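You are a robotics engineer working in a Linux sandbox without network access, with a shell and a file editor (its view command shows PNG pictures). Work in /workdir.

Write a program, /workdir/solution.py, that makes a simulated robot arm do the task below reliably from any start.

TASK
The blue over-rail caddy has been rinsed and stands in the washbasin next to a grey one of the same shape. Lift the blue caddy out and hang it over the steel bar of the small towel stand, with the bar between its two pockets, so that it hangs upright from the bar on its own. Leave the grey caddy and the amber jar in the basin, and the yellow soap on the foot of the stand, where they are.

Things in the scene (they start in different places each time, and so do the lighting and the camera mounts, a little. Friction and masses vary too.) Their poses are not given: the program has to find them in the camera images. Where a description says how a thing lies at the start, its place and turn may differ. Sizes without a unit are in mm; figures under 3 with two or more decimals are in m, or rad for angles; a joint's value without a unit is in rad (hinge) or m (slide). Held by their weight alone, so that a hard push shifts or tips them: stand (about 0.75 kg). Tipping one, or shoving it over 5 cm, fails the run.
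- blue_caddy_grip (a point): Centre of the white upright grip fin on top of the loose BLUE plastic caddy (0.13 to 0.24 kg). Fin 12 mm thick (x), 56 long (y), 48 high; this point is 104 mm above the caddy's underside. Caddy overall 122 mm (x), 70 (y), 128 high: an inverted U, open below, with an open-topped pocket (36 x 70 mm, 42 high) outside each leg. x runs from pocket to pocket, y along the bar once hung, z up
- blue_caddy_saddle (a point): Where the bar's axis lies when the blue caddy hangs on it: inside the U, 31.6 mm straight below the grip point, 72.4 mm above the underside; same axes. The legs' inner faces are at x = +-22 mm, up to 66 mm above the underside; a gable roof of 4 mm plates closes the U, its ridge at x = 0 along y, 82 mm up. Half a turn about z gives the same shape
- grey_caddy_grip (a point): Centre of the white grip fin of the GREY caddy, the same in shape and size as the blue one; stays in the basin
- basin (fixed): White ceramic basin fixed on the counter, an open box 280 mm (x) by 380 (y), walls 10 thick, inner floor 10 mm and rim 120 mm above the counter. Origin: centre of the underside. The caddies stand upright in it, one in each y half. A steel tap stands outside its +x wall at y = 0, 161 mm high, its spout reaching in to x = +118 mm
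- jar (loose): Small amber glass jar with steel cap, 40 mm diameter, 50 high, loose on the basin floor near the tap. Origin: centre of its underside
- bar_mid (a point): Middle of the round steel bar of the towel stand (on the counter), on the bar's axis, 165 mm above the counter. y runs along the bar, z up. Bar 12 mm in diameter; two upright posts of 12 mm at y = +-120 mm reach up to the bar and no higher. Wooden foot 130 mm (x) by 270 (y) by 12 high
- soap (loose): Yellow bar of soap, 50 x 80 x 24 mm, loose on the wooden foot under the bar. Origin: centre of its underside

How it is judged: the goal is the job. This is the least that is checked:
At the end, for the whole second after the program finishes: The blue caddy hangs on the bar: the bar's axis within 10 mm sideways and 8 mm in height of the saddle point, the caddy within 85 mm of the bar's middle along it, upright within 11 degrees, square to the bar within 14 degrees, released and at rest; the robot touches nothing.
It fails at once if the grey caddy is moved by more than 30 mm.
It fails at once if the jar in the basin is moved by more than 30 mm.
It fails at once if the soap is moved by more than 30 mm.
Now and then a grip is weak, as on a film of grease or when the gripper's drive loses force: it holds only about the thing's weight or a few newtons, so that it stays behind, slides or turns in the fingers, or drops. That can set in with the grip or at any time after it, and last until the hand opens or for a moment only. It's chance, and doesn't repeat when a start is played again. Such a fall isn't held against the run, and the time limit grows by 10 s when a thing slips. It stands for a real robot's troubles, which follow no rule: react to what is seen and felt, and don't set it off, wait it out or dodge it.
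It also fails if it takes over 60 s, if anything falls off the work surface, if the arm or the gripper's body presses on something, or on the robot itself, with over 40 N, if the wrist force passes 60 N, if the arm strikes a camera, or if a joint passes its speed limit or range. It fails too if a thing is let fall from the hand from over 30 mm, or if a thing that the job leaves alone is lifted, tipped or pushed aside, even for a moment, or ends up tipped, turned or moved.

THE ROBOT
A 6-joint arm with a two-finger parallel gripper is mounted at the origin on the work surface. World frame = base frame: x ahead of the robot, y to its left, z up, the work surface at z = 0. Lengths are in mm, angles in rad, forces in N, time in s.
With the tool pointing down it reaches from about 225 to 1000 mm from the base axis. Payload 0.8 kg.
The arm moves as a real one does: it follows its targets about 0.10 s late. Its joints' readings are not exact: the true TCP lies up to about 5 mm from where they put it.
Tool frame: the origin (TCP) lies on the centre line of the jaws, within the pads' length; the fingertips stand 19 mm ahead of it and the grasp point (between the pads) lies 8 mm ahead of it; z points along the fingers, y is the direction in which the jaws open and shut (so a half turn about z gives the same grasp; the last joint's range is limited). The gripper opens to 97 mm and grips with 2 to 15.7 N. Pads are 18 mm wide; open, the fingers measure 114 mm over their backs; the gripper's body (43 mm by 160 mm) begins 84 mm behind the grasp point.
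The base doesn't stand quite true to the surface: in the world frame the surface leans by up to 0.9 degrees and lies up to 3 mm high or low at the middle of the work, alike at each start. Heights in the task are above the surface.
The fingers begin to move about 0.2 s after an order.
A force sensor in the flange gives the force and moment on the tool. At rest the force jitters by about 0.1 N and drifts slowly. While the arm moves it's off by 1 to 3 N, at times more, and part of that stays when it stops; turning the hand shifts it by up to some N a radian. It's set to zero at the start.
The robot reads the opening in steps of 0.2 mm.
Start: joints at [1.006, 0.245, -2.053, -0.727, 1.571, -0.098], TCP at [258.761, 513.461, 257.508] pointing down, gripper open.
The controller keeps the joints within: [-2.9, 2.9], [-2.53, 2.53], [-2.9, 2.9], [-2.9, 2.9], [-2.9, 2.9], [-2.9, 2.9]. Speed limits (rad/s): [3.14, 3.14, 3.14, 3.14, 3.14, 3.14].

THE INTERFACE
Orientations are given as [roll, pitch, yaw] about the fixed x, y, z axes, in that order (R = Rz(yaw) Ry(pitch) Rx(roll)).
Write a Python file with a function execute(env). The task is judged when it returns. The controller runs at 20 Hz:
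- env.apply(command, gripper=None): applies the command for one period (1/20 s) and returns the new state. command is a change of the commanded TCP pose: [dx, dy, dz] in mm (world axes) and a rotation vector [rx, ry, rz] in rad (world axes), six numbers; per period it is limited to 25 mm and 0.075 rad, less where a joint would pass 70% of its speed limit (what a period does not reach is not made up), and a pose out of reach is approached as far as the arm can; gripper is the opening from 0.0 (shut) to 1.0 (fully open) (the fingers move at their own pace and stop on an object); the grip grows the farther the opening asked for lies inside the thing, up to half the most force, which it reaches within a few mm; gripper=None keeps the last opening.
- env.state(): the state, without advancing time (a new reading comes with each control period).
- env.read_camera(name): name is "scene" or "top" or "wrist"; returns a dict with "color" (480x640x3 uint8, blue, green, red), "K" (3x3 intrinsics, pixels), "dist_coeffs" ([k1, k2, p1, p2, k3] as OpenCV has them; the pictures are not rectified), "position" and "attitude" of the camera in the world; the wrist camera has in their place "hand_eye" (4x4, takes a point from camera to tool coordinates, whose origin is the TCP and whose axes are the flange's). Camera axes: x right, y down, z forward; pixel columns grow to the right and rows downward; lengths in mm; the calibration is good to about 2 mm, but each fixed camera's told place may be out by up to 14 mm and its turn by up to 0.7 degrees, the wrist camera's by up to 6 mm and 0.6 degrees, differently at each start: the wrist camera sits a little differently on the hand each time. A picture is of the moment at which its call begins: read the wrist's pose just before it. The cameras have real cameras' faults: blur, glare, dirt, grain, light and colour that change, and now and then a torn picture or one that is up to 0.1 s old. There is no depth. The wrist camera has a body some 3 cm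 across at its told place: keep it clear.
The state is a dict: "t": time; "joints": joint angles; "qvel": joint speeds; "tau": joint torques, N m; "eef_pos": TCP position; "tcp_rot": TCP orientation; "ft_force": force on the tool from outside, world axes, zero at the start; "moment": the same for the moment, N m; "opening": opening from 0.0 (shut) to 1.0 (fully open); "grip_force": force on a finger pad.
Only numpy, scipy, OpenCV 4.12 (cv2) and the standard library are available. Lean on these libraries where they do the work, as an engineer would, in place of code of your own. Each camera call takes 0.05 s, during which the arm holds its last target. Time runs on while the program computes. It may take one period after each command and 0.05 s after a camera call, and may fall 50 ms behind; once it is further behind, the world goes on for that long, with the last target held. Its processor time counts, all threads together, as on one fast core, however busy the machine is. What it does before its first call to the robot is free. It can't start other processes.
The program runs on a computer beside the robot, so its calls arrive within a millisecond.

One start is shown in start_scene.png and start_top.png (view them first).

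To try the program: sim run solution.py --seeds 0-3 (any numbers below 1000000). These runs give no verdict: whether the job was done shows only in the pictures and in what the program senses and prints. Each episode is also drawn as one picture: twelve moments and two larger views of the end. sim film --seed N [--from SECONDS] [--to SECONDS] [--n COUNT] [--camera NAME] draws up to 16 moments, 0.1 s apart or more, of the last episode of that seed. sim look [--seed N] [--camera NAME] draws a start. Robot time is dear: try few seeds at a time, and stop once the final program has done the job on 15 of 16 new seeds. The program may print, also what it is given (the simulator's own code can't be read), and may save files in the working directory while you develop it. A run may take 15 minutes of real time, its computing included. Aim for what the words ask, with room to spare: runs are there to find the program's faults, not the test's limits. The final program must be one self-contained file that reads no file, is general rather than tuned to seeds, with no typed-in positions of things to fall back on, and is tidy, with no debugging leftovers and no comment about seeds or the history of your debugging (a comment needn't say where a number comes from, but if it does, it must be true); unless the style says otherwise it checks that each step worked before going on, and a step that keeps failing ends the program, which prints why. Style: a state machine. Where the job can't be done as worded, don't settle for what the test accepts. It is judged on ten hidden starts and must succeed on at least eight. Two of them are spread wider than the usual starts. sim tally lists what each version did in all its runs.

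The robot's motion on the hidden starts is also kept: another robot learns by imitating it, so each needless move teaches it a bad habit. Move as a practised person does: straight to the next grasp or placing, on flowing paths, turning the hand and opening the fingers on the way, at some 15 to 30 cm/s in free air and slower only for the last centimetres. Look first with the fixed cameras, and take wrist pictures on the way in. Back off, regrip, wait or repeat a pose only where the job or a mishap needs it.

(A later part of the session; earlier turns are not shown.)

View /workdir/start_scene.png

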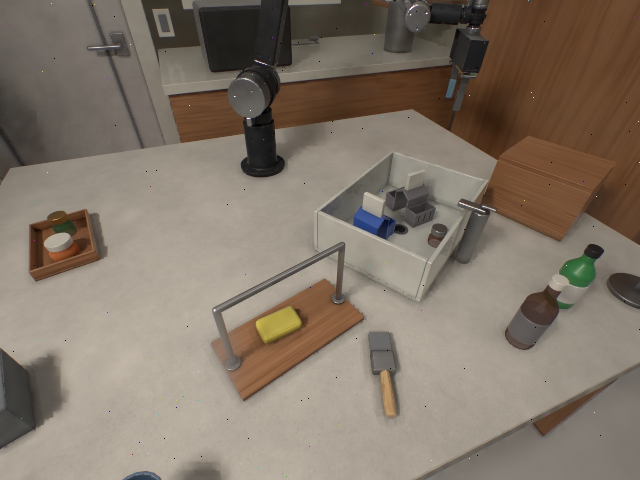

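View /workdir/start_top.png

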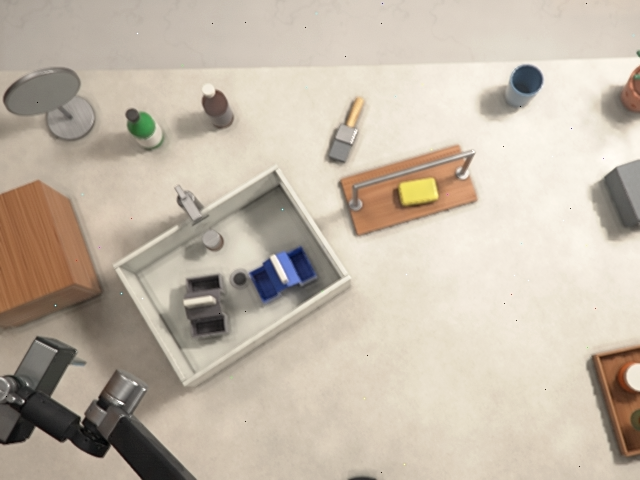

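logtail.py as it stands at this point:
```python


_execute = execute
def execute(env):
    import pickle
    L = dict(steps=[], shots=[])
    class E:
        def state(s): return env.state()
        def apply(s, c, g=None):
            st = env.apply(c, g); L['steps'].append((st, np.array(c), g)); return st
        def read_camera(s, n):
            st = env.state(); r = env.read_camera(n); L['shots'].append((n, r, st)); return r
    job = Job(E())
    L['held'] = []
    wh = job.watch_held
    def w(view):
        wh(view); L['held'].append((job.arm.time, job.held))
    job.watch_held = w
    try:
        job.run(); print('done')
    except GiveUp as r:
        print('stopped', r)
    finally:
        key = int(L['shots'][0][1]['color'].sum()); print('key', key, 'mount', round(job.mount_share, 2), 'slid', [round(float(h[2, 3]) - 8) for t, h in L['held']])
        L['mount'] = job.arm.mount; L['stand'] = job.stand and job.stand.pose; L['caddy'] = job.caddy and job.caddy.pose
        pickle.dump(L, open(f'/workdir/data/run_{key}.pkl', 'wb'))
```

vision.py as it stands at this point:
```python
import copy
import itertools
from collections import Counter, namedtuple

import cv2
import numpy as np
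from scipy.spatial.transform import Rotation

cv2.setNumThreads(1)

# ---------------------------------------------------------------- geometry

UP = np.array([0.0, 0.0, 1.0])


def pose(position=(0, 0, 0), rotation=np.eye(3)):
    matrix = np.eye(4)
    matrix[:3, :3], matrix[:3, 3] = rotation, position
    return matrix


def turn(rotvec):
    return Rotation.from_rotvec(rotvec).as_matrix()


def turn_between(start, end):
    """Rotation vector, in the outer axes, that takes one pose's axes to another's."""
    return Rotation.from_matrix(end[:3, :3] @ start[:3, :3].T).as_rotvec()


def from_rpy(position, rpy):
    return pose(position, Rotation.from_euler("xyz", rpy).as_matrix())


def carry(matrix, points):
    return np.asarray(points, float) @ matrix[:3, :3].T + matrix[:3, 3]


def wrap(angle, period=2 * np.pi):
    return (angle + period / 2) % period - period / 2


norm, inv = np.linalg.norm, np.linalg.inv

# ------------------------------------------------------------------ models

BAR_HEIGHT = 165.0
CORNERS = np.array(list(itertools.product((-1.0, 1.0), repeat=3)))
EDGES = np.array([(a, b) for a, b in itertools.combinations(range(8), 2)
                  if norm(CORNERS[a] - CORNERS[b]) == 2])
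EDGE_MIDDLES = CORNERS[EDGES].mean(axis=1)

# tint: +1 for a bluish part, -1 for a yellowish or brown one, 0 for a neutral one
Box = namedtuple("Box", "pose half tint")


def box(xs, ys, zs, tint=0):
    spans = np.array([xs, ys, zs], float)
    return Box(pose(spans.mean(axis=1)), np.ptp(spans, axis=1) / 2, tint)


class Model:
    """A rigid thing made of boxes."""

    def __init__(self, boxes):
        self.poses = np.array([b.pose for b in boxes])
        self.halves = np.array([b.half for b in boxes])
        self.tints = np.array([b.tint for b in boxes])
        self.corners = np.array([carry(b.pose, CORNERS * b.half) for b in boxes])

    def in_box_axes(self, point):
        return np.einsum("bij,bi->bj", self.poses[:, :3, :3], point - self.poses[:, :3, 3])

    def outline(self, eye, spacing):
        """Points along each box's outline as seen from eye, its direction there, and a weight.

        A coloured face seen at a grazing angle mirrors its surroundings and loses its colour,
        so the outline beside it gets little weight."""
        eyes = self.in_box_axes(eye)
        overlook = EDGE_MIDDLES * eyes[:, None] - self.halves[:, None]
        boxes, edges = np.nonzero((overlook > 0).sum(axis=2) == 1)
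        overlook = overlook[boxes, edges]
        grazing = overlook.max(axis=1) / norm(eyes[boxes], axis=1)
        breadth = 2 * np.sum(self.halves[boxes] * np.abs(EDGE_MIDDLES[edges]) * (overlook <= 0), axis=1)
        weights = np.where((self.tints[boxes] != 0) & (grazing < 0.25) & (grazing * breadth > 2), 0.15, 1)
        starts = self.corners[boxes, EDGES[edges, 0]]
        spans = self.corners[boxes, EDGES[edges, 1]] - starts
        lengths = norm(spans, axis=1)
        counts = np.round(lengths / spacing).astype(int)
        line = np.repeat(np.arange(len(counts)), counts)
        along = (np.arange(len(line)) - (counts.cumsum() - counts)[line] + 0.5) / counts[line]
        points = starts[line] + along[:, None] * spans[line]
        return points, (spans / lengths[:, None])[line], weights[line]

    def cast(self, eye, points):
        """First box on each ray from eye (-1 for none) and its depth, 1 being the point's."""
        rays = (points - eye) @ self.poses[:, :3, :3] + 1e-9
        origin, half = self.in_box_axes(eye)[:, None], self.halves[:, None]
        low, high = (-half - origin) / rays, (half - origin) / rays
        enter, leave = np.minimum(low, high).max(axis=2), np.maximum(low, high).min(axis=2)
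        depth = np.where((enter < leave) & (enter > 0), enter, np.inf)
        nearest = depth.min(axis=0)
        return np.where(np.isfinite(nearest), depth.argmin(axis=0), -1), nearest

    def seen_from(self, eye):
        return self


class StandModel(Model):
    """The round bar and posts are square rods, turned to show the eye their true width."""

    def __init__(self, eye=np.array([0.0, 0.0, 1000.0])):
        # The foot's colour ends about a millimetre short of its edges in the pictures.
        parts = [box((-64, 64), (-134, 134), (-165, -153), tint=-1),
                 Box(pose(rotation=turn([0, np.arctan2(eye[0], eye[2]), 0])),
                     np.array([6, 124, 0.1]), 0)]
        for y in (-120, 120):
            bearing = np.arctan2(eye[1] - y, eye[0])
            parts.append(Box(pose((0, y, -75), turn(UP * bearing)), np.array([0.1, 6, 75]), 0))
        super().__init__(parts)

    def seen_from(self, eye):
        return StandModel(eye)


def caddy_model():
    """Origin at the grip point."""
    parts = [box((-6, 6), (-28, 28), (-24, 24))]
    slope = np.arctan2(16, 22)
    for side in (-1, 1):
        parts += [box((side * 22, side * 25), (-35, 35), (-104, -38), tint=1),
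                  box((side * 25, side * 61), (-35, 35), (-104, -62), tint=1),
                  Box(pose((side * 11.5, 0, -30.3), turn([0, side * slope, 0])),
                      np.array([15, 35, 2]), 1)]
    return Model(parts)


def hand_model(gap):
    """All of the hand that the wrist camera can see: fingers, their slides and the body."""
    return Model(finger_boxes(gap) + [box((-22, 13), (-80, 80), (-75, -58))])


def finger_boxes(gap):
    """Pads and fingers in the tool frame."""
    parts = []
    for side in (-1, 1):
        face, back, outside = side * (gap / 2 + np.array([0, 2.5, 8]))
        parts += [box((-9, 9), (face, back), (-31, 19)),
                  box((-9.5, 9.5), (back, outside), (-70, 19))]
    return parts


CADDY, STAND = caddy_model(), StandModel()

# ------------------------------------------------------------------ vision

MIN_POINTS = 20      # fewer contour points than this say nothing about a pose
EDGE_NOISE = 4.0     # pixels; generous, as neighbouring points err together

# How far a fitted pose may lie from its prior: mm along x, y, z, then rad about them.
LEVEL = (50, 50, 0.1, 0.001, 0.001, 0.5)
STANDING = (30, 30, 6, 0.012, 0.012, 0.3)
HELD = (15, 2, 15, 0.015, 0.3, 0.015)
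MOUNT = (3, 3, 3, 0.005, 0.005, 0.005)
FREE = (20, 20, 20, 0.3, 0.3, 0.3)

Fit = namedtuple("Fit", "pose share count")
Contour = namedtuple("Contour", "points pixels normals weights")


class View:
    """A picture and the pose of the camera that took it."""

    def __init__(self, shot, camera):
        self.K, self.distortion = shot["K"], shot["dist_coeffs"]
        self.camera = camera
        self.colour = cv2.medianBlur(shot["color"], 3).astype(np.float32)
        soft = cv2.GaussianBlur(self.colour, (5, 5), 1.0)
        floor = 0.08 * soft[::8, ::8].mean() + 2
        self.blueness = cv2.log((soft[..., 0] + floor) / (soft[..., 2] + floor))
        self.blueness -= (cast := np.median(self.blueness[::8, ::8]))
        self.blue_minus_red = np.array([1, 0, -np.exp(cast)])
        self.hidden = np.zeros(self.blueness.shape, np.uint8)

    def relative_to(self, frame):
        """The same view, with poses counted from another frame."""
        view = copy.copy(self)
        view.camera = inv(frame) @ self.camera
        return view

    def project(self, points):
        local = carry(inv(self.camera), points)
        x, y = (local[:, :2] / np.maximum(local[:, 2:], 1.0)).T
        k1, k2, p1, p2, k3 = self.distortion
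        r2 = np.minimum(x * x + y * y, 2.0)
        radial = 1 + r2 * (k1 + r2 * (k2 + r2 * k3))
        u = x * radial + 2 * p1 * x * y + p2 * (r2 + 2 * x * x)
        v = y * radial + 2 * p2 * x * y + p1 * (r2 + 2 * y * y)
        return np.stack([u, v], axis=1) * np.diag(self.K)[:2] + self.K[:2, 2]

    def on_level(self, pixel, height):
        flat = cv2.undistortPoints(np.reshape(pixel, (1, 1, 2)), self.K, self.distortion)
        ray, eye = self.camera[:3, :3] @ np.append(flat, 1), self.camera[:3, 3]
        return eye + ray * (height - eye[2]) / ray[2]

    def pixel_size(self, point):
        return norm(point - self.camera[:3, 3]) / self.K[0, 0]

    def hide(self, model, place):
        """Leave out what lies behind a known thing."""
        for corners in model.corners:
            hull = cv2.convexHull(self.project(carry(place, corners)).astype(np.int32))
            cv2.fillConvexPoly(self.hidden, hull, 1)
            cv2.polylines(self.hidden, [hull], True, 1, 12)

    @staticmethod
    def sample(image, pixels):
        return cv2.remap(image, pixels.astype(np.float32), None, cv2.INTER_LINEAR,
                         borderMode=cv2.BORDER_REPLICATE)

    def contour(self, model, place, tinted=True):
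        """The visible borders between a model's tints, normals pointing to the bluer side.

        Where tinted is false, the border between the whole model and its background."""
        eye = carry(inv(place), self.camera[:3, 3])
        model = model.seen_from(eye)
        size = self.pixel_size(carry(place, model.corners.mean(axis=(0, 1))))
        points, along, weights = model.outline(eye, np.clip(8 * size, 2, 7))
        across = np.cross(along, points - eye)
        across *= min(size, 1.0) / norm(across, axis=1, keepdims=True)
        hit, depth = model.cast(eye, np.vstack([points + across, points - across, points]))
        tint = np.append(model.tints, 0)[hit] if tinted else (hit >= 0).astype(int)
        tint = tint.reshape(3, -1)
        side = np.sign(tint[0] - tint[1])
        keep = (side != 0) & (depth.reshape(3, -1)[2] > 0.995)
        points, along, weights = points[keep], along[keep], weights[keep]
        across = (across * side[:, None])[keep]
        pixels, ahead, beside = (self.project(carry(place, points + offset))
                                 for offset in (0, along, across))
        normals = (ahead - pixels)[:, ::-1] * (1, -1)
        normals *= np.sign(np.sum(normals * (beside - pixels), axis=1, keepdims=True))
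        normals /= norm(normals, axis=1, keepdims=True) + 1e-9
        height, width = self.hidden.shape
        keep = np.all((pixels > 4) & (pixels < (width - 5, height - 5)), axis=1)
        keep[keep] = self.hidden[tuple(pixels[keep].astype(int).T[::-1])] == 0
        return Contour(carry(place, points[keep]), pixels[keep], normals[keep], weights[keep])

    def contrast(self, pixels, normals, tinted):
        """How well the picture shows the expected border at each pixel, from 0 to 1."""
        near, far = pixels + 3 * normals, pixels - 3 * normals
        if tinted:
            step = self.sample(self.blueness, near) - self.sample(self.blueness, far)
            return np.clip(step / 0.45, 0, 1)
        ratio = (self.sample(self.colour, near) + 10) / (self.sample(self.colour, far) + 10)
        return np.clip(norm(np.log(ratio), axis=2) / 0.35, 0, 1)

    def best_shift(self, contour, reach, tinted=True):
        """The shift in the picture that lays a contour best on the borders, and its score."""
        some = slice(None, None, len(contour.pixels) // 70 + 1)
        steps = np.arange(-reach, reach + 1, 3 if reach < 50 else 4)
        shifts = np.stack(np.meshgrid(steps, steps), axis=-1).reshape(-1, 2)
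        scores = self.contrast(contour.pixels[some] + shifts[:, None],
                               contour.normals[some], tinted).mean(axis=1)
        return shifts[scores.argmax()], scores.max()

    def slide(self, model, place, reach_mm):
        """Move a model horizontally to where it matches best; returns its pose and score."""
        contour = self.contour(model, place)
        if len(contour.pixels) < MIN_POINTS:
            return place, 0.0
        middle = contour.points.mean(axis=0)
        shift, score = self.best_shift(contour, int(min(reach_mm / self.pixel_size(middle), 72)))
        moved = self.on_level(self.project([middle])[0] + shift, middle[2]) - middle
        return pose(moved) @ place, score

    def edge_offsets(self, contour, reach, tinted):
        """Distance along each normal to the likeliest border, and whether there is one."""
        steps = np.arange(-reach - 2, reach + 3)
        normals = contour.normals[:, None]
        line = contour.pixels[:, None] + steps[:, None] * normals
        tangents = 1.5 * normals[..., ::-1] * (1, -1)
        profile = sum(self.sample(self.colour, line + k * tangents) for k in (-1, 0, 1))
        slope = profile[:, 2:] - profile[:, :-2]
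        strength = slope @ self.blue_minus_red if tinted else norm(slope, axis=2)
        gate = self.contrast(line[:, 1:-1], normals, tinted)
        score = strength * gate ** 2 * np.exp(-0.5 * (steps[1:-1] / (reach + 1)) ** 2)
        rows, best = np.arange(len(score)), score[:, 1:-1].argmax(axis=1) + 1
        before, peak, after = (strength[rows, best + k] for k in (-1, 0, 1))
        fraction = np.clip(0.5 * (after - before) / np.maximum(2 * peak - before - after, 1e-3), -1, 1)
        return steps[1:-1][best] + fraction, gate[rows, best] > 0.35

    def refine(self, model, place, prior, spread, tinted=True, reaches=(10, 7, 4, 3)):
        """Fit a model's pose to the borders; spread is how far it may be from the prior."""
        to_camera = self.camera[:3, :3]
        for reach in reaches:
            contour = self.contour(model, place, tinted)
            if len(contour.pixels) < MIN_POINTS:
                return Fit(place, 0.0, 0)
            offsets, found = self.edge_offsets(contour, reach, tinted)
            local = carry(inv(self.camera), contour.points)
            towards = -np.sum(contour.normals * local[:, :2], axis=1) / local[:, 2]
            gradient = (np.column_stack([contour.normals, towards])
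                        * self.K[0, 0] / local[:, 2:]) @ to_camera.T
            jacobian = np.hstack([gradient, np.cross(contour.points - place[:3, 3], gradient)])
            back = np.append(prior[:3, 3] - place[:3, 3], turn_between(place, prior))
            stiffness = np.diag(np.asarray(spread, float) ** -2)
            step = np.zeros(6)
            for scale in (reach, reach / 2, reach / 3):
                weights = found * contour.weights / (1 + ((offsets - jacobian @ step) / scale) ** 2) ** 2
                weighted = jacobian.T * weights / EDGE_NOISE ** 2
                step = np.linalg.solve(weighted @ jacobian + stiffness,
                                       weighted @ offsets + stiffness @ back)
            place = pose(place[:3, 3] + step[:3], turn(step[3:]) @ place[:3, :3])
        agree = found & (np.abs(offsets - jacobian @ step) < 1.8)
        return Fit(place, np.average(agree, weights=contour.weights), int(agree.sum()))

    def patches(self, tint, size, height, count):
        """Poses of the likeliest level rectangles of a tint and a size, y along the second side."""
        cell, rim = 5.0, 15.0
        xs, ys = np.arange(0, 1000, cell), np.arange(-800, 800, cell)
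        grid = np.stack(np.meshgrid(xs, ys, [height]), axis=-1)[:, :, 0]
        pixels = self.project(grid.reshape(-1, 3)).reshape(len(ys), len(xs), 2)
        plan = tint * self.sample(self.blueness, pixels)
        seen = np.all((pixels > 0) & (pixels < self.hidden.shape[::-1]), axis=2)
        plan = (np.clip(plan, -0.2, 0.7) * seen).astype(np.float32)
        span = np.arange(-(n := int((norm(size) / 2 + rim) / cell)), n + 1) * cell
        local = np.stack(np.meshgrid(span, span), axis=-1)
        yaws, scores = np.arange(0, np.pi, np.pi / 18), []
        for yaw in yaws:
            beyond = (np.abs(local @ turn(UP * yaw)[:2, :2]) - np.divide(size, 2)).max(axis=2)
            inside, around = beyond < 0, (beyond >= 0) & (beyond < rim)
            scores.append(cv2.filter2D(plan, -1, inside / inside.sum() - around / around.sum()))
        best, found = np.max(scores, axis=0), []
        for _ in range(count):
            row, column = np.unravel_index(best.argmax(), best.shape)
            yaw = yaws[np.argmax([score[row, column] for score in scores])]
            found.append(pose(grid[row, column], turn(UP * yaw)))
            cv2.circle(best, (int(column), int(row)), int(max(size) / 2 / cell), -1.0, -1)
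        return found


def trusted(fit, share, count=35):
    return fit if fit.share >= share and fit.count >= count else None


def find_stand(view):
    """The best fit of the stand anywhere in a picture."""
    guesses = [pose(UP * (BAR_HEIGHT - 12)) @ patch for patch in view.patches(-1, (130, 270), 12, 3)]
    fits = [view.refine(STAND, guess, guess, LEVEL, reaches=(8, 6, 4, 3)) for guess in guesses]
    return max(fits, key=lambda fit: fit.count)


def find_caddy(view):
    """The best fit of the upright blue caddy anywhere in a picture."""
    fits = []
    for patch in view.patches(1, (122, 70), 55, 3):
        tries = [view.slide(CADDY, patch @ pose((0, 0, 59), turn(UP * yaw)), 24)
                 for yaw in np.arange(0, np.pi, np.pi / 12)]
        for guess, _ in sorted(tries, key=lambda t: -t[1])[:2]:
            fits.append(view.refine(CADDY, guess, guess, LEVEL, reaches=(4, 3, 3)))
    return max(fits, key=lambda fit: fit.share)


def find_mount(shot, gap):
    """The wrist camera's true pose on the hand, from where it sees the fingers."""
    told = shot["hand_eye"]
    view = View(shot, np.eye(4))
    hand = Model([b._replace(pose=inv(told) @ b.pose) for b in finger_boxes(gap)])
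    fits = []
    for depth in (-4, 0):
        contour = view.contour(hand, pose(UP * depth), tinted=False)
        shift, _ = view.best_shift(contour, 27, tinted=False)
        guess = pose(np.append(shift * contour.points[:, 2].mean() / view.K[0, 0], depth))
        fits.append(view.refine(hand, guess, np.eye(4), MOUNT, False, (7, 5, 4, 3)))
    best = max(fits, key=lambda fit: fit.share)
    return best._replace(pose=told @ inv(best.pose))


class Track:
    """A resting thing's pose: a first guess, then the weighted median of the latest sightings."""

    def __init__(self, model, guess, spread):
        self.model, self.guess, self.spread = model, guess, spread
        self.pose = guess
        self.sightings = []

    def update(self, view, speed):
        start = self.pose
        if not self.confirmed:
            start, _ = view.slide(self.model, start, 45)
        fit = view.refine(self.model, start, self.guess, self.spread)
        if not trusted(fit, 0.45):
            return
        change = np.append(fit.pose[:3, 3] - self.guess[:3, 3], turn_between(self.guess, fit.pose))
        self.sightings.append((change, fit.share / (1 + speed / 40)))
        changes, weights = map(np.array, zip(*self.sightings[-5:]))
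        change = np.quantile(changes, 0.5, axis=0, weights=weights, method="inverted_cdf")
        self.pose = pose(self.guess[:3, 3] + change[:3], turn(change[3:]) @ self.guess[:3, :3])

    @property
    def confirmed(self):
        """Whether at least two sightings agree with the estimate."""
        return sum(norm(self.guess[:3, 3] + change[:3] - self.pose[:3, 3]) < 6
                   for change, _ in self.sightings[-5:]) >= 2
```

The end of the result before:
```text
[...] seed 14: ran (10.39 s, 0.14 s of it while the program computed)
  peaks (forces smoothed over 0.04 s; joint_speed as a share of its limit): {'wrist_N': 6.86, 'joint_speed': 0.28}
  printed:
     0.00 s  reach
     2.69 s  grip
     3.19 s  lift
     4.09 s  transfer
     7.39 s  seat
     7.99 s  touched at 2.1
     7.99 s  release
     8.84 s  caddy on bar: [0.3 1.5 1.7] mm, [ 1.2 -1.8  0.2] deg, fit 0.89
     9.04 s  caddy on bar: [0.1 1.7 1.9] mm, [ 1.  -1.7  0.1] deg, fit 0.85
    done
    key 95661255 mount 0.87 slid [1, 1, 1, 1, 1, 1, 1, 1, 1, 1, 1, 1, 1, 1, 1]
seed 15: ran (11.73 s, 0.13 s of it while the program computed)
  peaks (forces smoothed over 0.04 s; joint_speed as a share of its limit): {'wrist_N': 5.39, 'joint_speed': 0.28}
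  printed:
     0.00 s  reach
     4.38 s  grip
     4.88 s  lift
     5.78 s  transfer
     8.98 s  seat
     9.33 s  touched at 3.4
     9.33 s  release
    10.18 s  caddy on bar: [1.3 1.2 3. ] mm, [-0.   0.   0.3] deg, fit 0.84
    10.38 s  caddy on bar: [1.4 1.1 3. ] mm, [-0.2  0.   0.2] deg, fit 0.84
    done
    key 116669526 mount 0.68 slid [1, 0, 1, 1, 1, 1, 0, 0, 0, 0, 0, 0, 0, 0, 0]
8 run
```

```bash
cd /workdir; python3 - <<'E'
s=open('logtail.py').read()
s=s.replace("            st = env.apply(c, g);","""            now = env.state()
            if FAULT and 'g' not in L and now['grip_force'] > 3: L['g'] = now['t']
            if FAULT and 'g' in L and g == 0 and FAULT[0] <= now['t'] - L['g'] + .001 < FAULT[1] and not L.get('opened'): g = FAULT[2] / 97
            elif 'g' in L and g > 0: L['opened'] = True
            st = env.apply(c, g);""")
open('logtail.py','w').write(s)
s=open('vision.py').read()
s=s.replace("return max(fits, key=lambda fit: fit.count)","return max(fits, key=lambda fit: fit.count * fit.share)").replace("    return max(fits, key=lambda fit: fit.share)\n\n\ndef find_mount","    return max(fits, key=lambda fit: fit.count * fit.share)\n\n\ndef find_mount")
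open('vision.py','w').write(s)
E
cat > f.sh <<'E'
# usage: f.sh FAULT SEEDS
(cat vision.py task.py logtail.py; echo "FAULT = $1") > dev.py; sim run dev.py --seeds $2 | grep -v -e survey
E
bash f.sh "(0,0.45,14)" 2; bash f.sh "(0.35,0.45,12.6)" 3; bash f.sh "(0.55,0.8,20)" 4;  bash f.sh "(1.7,2.0,20)" 5-7
```

```text
seed 2: ran (14.81 s, 0.26 s of it while the program computed)
  peaks (forces smoothed over 0.04 s; joint_speed as a share of its limit): {'wrist_N': 10.92, 'joint_speed': 0.3}
  printed:
     0.00 s  reach
     4.71 s  grip
     5.21 s  lift
     5.81 s  the caddy has slid by 38 mm
     5.81 s  set_down
     5.96 s  search
     6.46 s  reach
     7.71 s  grip
     8.21 s  lift
     9.16 s  transfer
    12.01 s  seat
    12.41 s  touched at 2.1
    12.41 s  release
    13.26 s  caddy on bar: [0.8 1.5 2.5] mm, [0.1 1.2 0.3] deg, fit 0.91
    13.46 s  caddy on bar: [0.8 1.8 3. ] mm, [0.1 1.2 0.1] deg, fit 0.90
    done
    key 97115709 mount 0.89 slid [8, 38, -3, -3, -2, -2, -2, -2, -2, -2, -3, -1, -1, -2, -2, -2]
seed 2 drawn, picture: /workdir/pics/film_19_2.png
1 run
seed 3: ran (13.54 s, 0.29 s of it while the program computed)
  peaks (forces smoothed over 0.04 s; joint_speed as a share of its limit): {'wrist_N': 8.11, 'joint_speed': 0.29}
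  printed:
     0.00 s  reach
     2.88 s  grip
     3.38 s  lift
     3.98 s  the caddy has slid by 41 mm
     3.98 s  set_down
     4.13 s  search
     4.63 s  reach
     5.89 s  grip
     6.39 s  lift
     7.29 s  transfer
    10.79 s  seat
    11.14 s  touched at 3.9
    11.14 s  release
    11.99 s  caddy on bar: [ 1.3 -0.2  4.8] mm, [-0.8  0.3  0.2] deg, fit 0.90
    12.19 s  caddy on bar: [ 1.4 -0.4  4.6] mm, [-0.5  0.5 -0. ] deg, fit 0.86
    done
    key 78925706 mount 0.77 slid [1, 41, 1, 1, 1, 1, 1, 1, 1, 1, 0, 1, 1, 1, 1, 1, 1, 1, 0, 1]
seed 3 drawn, picture: /workdir/pics/film_20_3.png
1 run
seed 4: ran (8.52 s, 0.53 s of it while the program computed)
  peaks (forces smoothed over 0.04 s; joint_speed as a share of its limit): {'wrist_N': 3.09, 'joint_speed': 0.26}
  printed:
     0.00 s  reach
     4.57 s  grip
     5.07 s  lift
     5.87 s  the caddy has slipped out
     5.87 s  search
    stopped the caddy is nowhere to be seen standing upright
    key 97053946 mount 0.73 slid [-1, -1, 44]
seed 4 drawn, picture: /workdir/pics/film_21_4.png
1 run
seed 5: ran (10.82 s, 0.72 s of it while the program computed)
  peaks (forces smoothed over 0.04 s; joint_speed as a share of its limit): {'wrist_N': 3.09, 'joint_speed': 0.6}
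  printed:
     0.00 s  reach
     2.36 s  grip
     2.86 s  lift
     3.76 s  transfer
     4.81 s  the caddy has slipped out
     4.81 s  search
     5.74 s  reach
     8.63 s  no clear sight of the caddy
     8.63 s  search
    stopped the caddy is nowhere to be seen standing upright
    key 63779460 mount 0.8 slid [3, 2, 2, 2, 1]
seed 6: ran (9.5 s, 0.5 s of it while the program computed)
  peaks (forces smoothed over 0.04 s; joint_speed as a share of its limit): {'wrist_N': 2.92, 'joint_speed': 0.54}
  printed:
     0.00 s  reach
     4.47 s  grip
     4.97 s  lift
     5.87 s  transfer
     6.92 s  the caddy has slipped out
     6.92 s  search
    stopped the caddy is nowhere to be seen standing upright
    key 107840305 mount 0.75 slid [-2, -2, -2, -2, -2]
seed 7: ran (7.24 s, 0.49 s of it while the program computed)
  peaks (forces smoothed over 0.04 s; joint_speed as a share of its limit): {'wrist_N': 3.39, 'joint_speed': 0.53}
  printed:
     0.00 s  reach
     2.21 s  grip
     2.71 s  lift
     3.61 s  transfer
     4.66 s  the caddy has slipped out
     4.66 s  search
    stopped the caddy is nowhere to be seen standing upright
    key 87684522 mount 0.74 slid [0, 1, 0, 0, 0]
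seed 5 drawn, picture: /workdir/pics/film_24_5.png
seed 6 drawn, picture: /workdir/pics/film_24_6.png
seed 7 drawn, picture: /workdir/pics/film_24_7.png
3 run
```

```bash
cd /workdir; python3 -c "
import cv2,numpy as np
cv2.imwrite('a.png',np.vstack([cv2.imread(f'pics/film_{n}.png')[675:] for n in ('21_4','24_5','24_6','24_7')]))"
```

View /workdir/a.png

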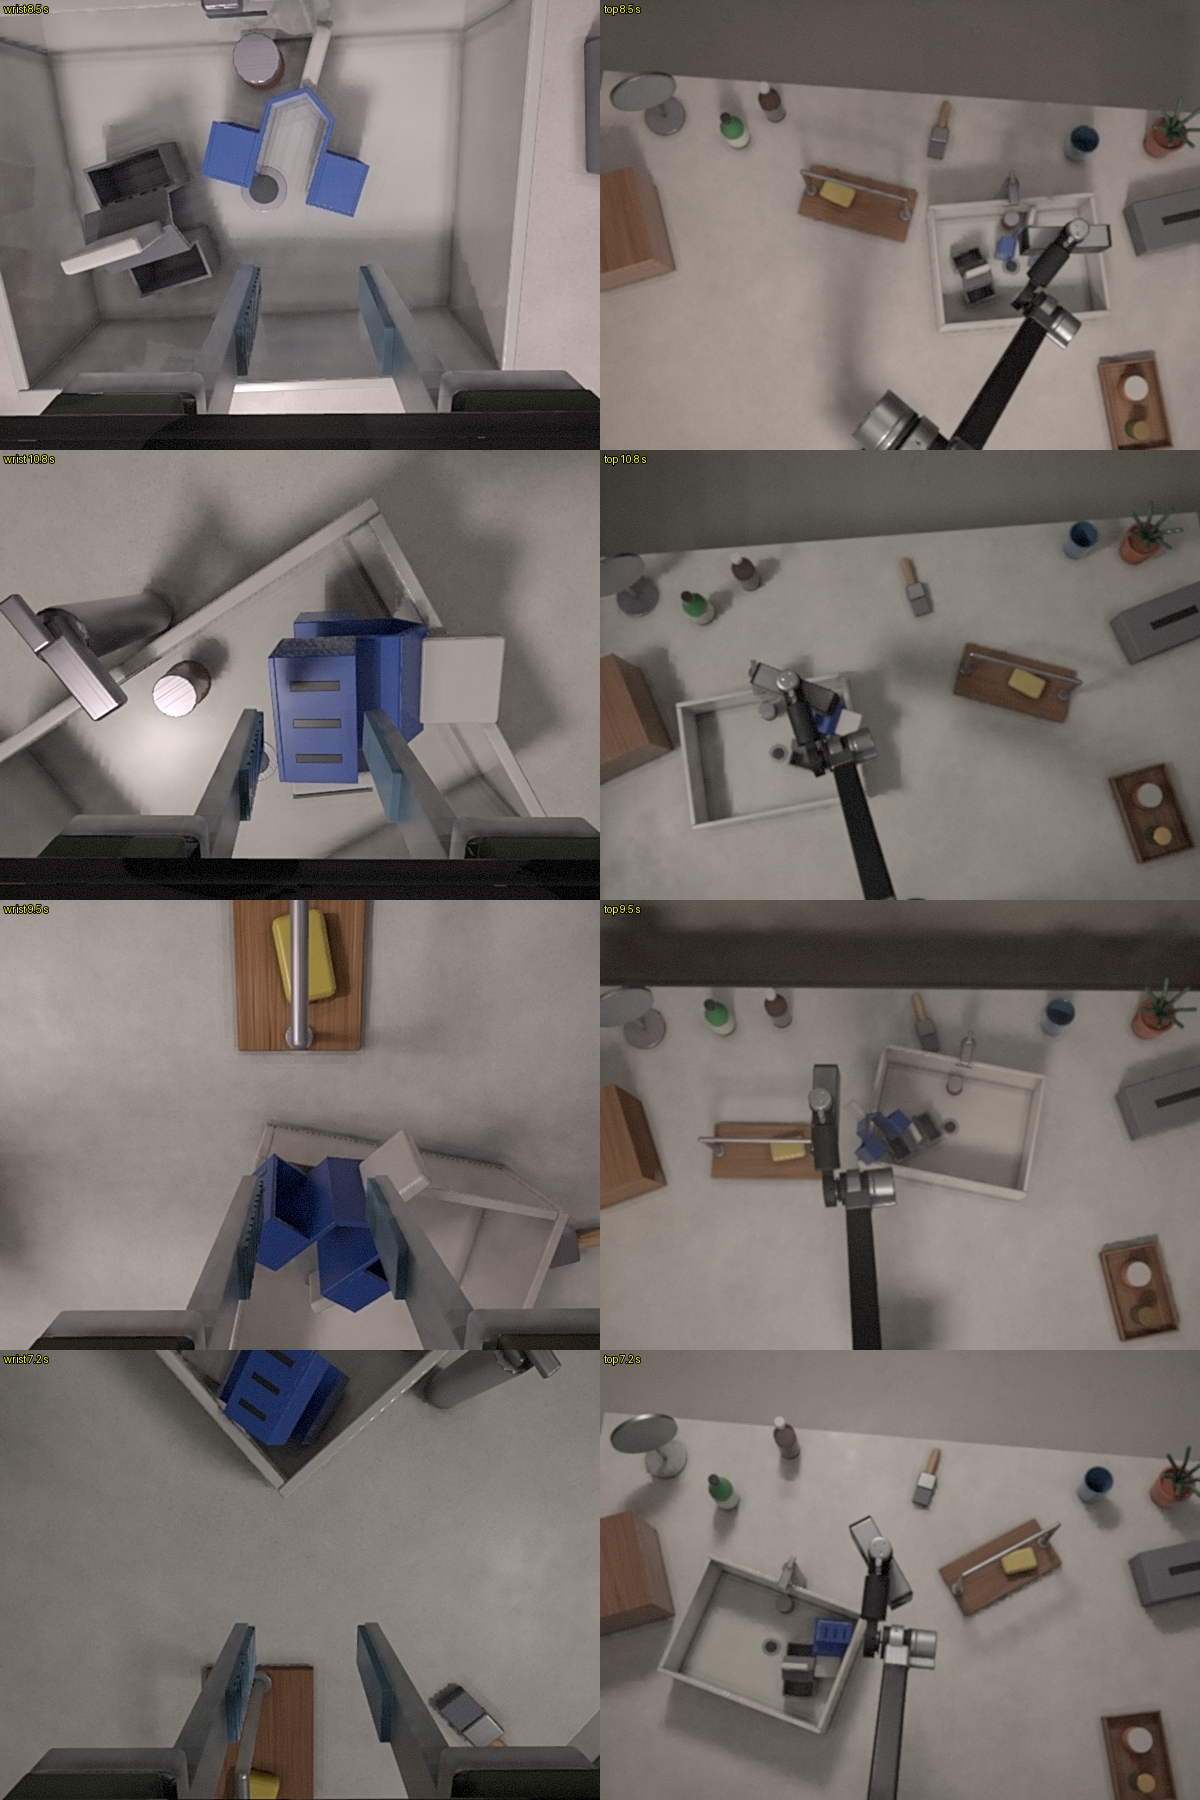

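```bash
cd /workdir; cat > t8.py <<'E'
import pickle,glob,numpy as np,cv2,sys
from scipy.spatial.transform import Rotation as R
np.set_printoptions(precision=1,suppress=True,linewidth=200)
ims=[]
for k in sys.argv[1:]:
    L=pickle.load(open(f'data/run_{k}.pkl','rb'));S=[s for s,c,g in L['steps']]
    t=np.array([s['t'] for s in S]);P=np.array([s['eef_pos'] for s in S]);gf=np.array([s['grip_force'] for s in S]);F=np.array([s['ft_force'] for s in S])
    i=np.nonzero(gf>1)[0];print(k,gf[i[1]:i[-1]].min(),'drag',np.abs(F[i[2]:i[2]+8]-F[i[1]]).max(0),P[i[2]+8]-P[i[1]],'j6',np.abs([s['joints'][5] for s in S]).max())
    im=np.full((330,950,3),255,np.uint8);V=np.diff(P,axis=0)/np.diff(t)[:,None]
    w=np.abs(np.diff(np.unwrap([s['tcp_rot'][2] for s in S])))/np.diff(t)
    for y,c in((np.linalg.norm(V[:,:2],axis=1),(255,0,0)),(np.abs(V[:,2]),(0,0,255)),(w*200,(0,160,0)),(P[1:,2],(0,0,0))):
        cv2.polylines(im,[np.c_[t[1:]*85,325-y].astype(np.int32)],False,c)
    ims.append(im)
cv2.imwrite('a.png',np.vstack([np.hstack(ims[i:i+2]) for i in range(0,len(ims),2)]))
E
python3 t8.py 97367225 99628523 108763448 109240595 66719224 98790847 95661255 116669526; sim film --seed 4 --from 5.3 --to 6.8 --n 16 --camera wrist
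```

View /workdir/a.png

```text
97367225 7.840537279844284 drag [2.2 1.2 4.7] [-3.7  1.6 26.9] j6 1.5795525196733515
99628523 7.837991416454315 drag [2.4 1.  5.4] [-4.1 -0.3 25.8] j6 0.40481928420572333
108763448 7.849308103322983 drag [1.5 0.8 3.9] [-2.8  2.1 24.8] j6 2.596764430103484
109240595 7.839940041303635 drag [1.5 1.5 3.6] [-3.1  1.8 25.4] j6 1.6466190602227675
66719224 7.8361449390649796 drag [0.9 0.7 3.7] [-4.4 -2.6 15.4] j6 1.728486480224299
98790847 7.842489928007126 drag [1.5 1.5 4.8] [-3.1 -2.2 27.4] j6 1.585447479691405
95661255 7.8408133238554 drag [1.5 1.6 3.6] [-3.2 -1.7 24.2] j6 0.9751204005226801
116669526 7.8371259570121765 drag [1.7 1.6 4.1] [-2.9  2.6 26.7] j6 1.7275527243818918
picture: /workdir/pics/part_0_4.png
```

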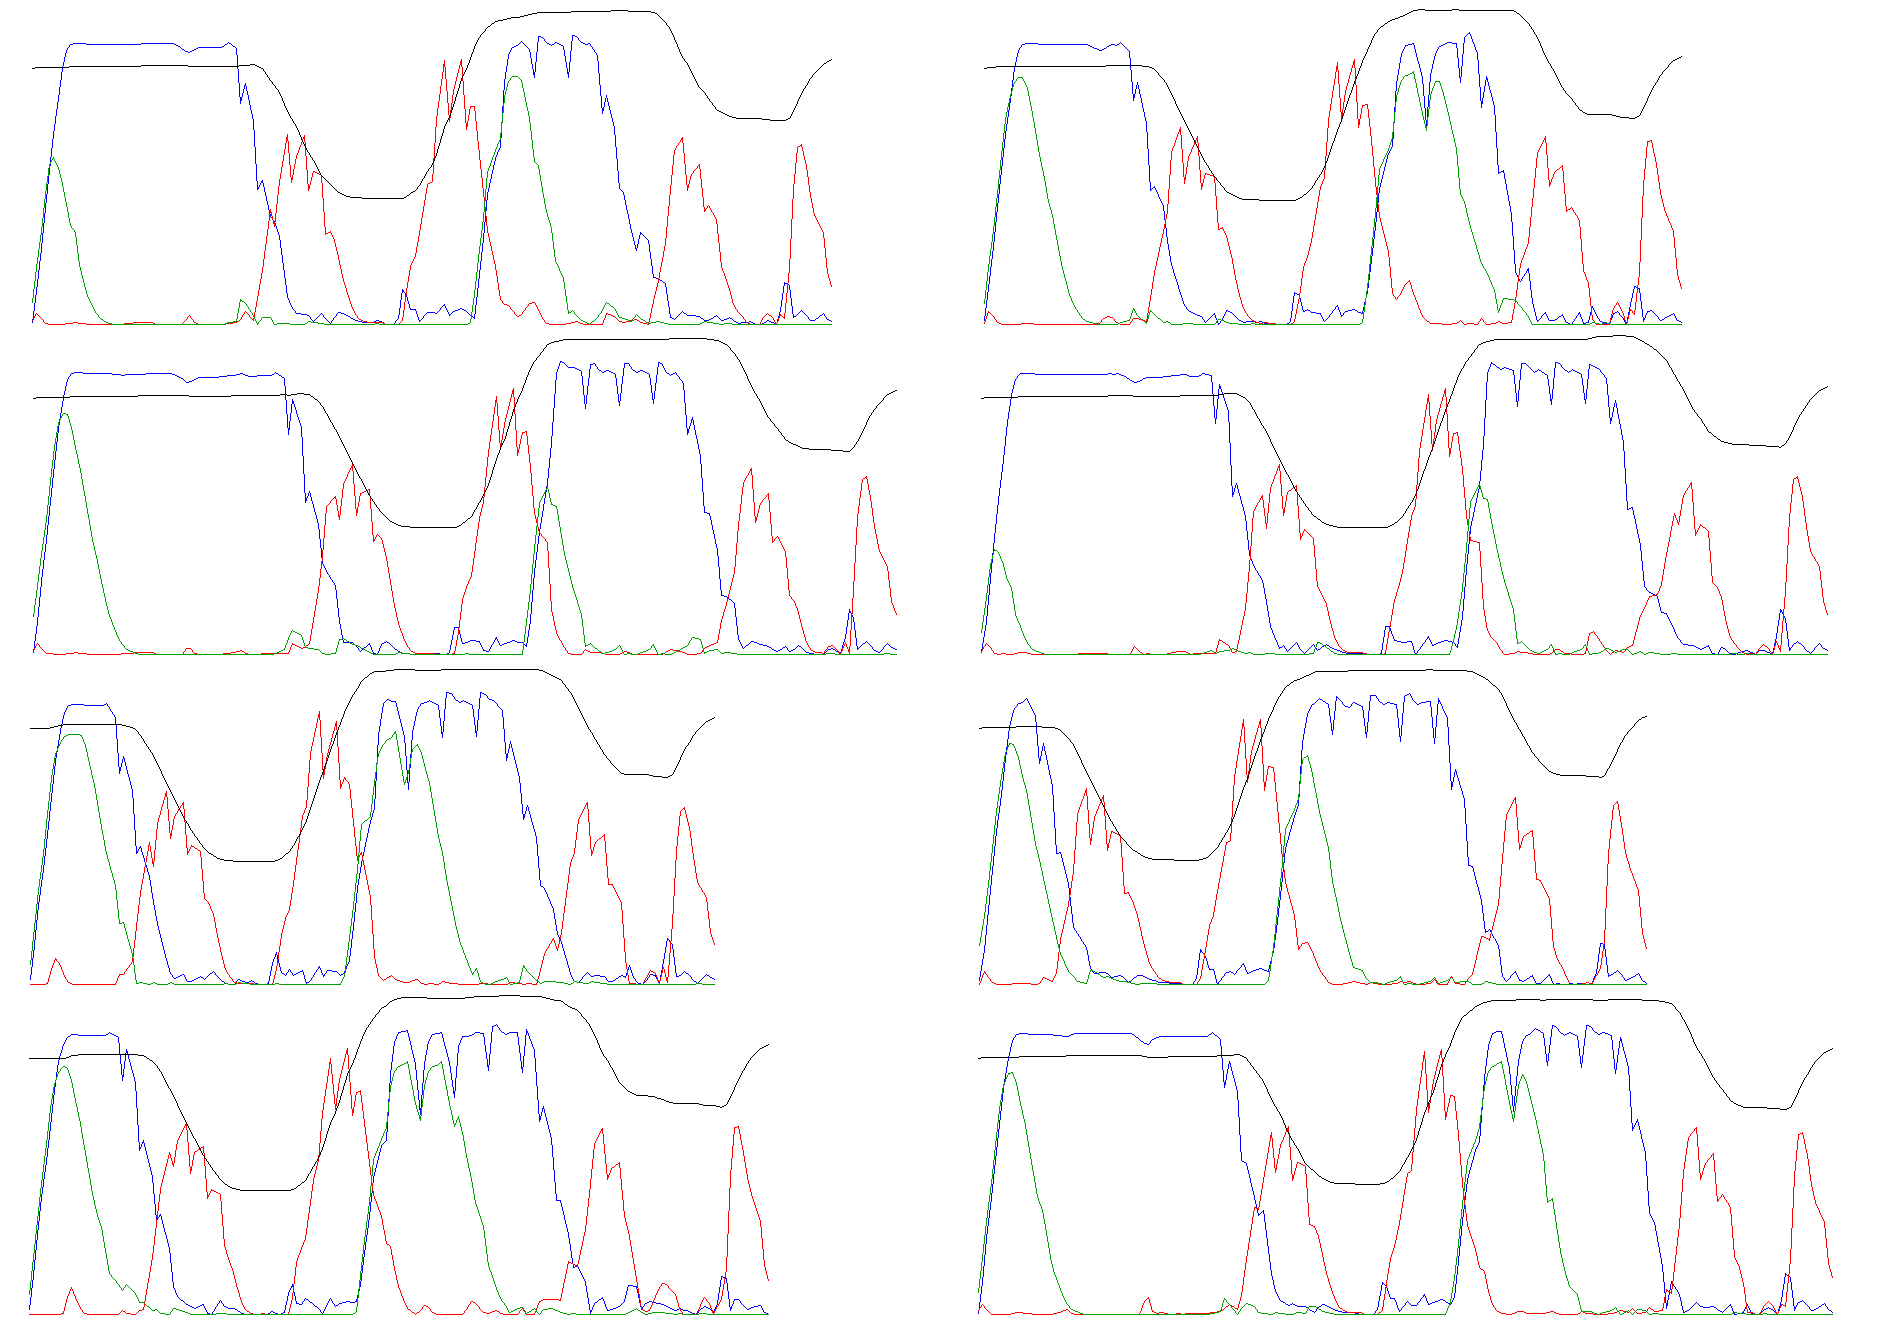

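View /workdir/pics/part_0_4.png

```bash
cd /workdir; bash f.sh "(0.55,0.8,13)" 8-9; bash f.sh "(0.85,1.1,13)" 10-11;  bash f.sh "(2.3,2.6,13)" 12-13
```

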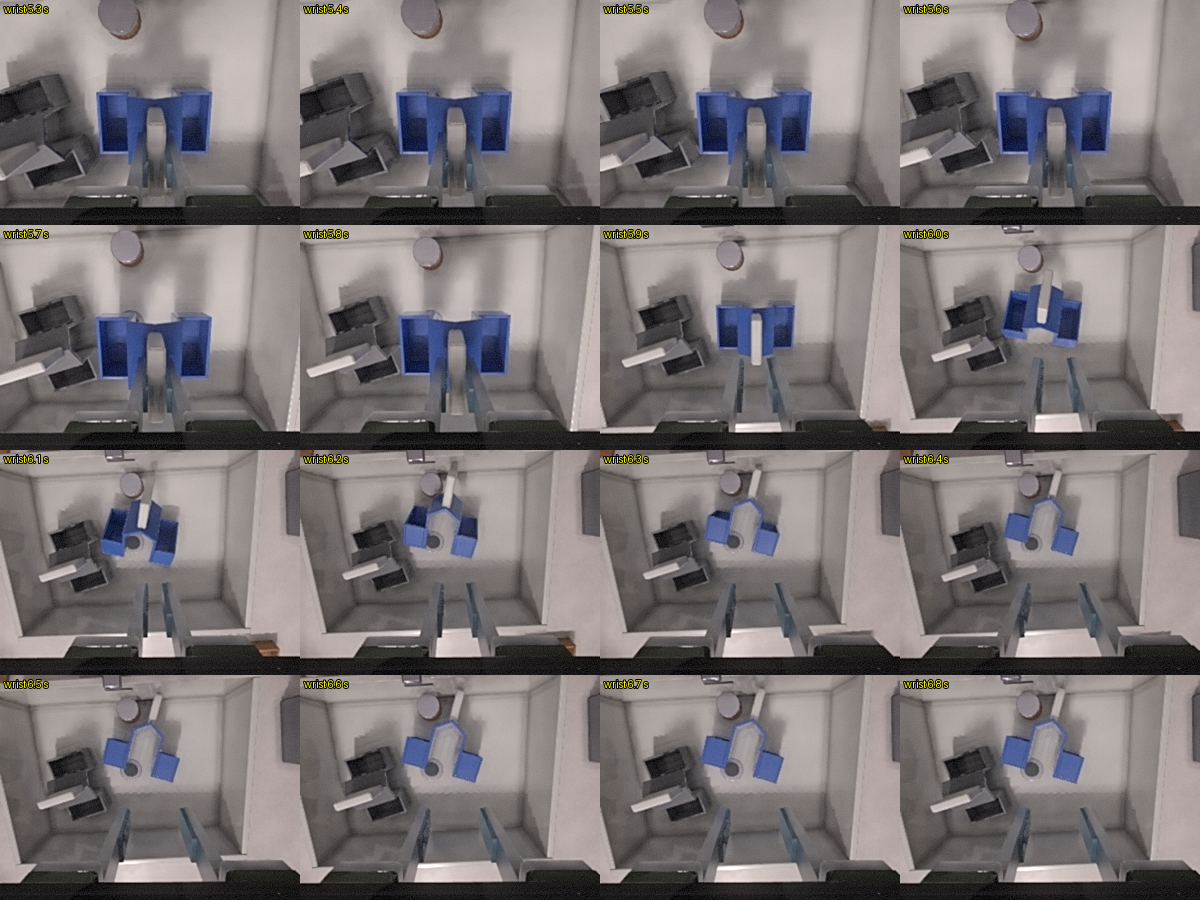

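```text
seed 8: ran (14.75 s, 0.25 s of it while the program computed)
  peaks (forces smoothed over 0.04 s; joint_speed as a share of its limit): {'wrist_N': 7.17, 'joint_speed': 0.29}
  printed:
     0.00 s  reach
     4.01 s  grip
     4.51 s  lift
     5.31 s  the caddy has slid by 30 mm
     5.31 s  set_down
     5.61 s  search
     6.11 s  reach
     7.65 s  grip
     8.15 s  lift
     9.05 s  transfer
    11.85 s  seat
    12.35 s  touched at 0.6
    12.35 s  release
    13.20 s  caddy on bar: [-0.4  1.7  0.3] mm, [0.5 2.3 0. ] deg, fit 0.82
    13.40 s  caddy on bar: [-0.4  2.2  1. ] mm, [ 0.1  2.3 -0. ] deg, fit 0.84
    done
    key 97367225 mount 0.85 slid [-1, -2, 30, 30, -1, -2, -2, -2, -1, -1, -1, 0, 0, 0, 0, 1, 0, 0]
seed 9: ran (7.19 s, 0.49 s of it while the program computed)
  peaks (forces smoothed over 0.04 s; joint_speed as a share of its limit): {'wrist_N': 3.49, 'joint_speed': 0.27}
  printed:
     0.00 s  reach
     3.25 s  grip
     3.75 s  lift
     4.55 s  the caddy has slid by 46 mm
     4.55 s  set_down
     4.85 s  search
    stopped the caddy is nowhere to be seen standing upright
    key 99628523 mount 0.94 slid [0, 0, 46, 46]
seed 8 drawn, picture: /workdir/pics/film_26_8.png
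seed 9 drawn, picture: /workdir/pics/film_26_9.png
2 run
seed 10: ran (17.01 s, 0.41 s of it while the program computed)
  peaks (forces smoothed over 0.04 s; joint_speed as a share of its limit): {'wrist_N': 7.1, 'joint_speed': 0.52}
  printed:
     0.00 s  reach
     4.58 s  grip
     5.08 s  lift
     5.97 s  transfer
     6.42 s  the caddy has slipped out
     6.42 s  search
     7.31 s  reach
     9.56 s  grip
    10.06 s  lift
    10.96 s  transfer
    14.16 s  seat
    14.61 s  touched at 1.4
    14.61 s  release
    15.46 s  caddy on bar: [0.7 0.1 1.1] mm, [0.3 2.3 0.2] deg, fit 0.91
    15.66 s  caddy on bar: [0.7 0.  2. ] mm, [0.2 2.3 0.1] deg, fit 0.90
    done
    key 108763448 mount 0.85 slid [0, 0, 0, 0, 0, -1, -1, -1, -1, -1, -1, -1, -1, -1, -1, -1, -1, -1, -2]
seed 11: ran (16.77 s, 0.38 s of it while the program computed)
  peaks (forces smoothed over 0.04 s; joint_speed as a share of its limit): {'wrist_N': 7.7, 'joint_speed': 0.25}
  printed:
     0.00 s  reach
     4.41 s  grip
     4.91 s  lift
     5.81 s  transfer
     6.26 s  the caddy has slipped out
     6.26 s  search
     7.12 s  reach
     9.38 s  grip
     9.88 s  lift
    10.78 s  transfer
    13.97 s  seat
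    14.38 s  touched at 2.1
    14.38 s  release
    15.22 s  caddy on bar: [-0.5  2.6  0.9] mm, [0.3 1.9 0.3] deg, fit 0.82
    15.43 s  caddy on bar: [-0.4  2.9  1.2] mm, [ 0.3  1.9 -0. ] deg, fit 0.85
    done
    key 109240595 mount 0.85 slid [0, -1, 0, 0, 1, 1, 1, 1, 2, 2, 1, 1, 1, 1, 1, 1, 2, 2, 2]
seed 10 drawn, picture: /workdir/pics/film_28_10.png
seed 11 drawn, picture: /workdir/pics/film_28_11.png
2 run
seed 12: ran (15.58 s, 0.48 s of it while the program computed)
  peaks (forces smoothed over 0.04 s; joint_speed as a share of its limit): {'wrist_N': 9.47, 'joint_speed': 0.58}
  printed:
     0.00 s  reach
     2.52 s  grip
     3.02 s  lift
     3.97 s  transfer
     5.92 s  the caddy has slipped out
     5.92 s  search
     6.69 s  reach
     9.63 s  grip
    10.13 s  lift
    11.03 s  transfer
    12.88 s  seat
    13.18 s  touched at 5.1
    13.18 s  release
    14.03 s  caddy on bar: [ 2.5 -0.5  4.7] mm, [-0.3  1.   0.3] deg, fit 0.95
    14.23 s  caddy on bar: [ 2.7 -0.5  4.5] mm, [-0.4  1.2  0.3] deg, fit 0.96
    done
    key 66719224 mount 0.84 slid [0, 0, 1, 0, 0, 0, 0, 0, 6, 6, 6, 6, 6, 6, 6, 6, 6, 6, 6, 6]
seed 13: ran (17.2 s, 0.35 s of it while the program computed)
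  peaks (forces smoothed over 0.04 s; joint_speed as a share of its limit): {'wrist_N': 6.68, 'joint_speed': 0.54}
  printed:
     0.00 s  reach
     2.25 s  grip
     2.75 s  lift
     3.65 s  transfer
     5.65 s  the caddy has slipped out
     5.65 s  search
     6.40 s  reach
     8.43 s  grip
     8.93 s  lift
     9.33 s  the caddy has slid by 15 mm
     9.33 s  set_down
     9.53 s  search
    10.18 s  reach
    11.45 s  grip
    11.95 s  lift
    12.85 s  transfer
    14.50 s  seat
    14.80 s  touched at 4.0
    14.80 s  release
    15.65 s  caddy on bar: [0.9 0.7 3. ] mm, [0.4 1.7 0.3] deg, fit 0.94
    15.85 s  caddy on bar: [1.  1.  3.2] mm, [0.5 1.7 0.3] deg, fit 0.90
    done
    key 98790847 mount 0.9 slid [1, 0, 0, 0, 0, 0, 0, 0, 15, 41, 2, 2, 2, 1, 2, 2, 2, 2, 2, 2, 2]
seed 12 drawn, picture: /workdir/pics/film_30_12.png
seed 13 drawn, picture: /workdir/pics/film_30_13.png
2 run
```

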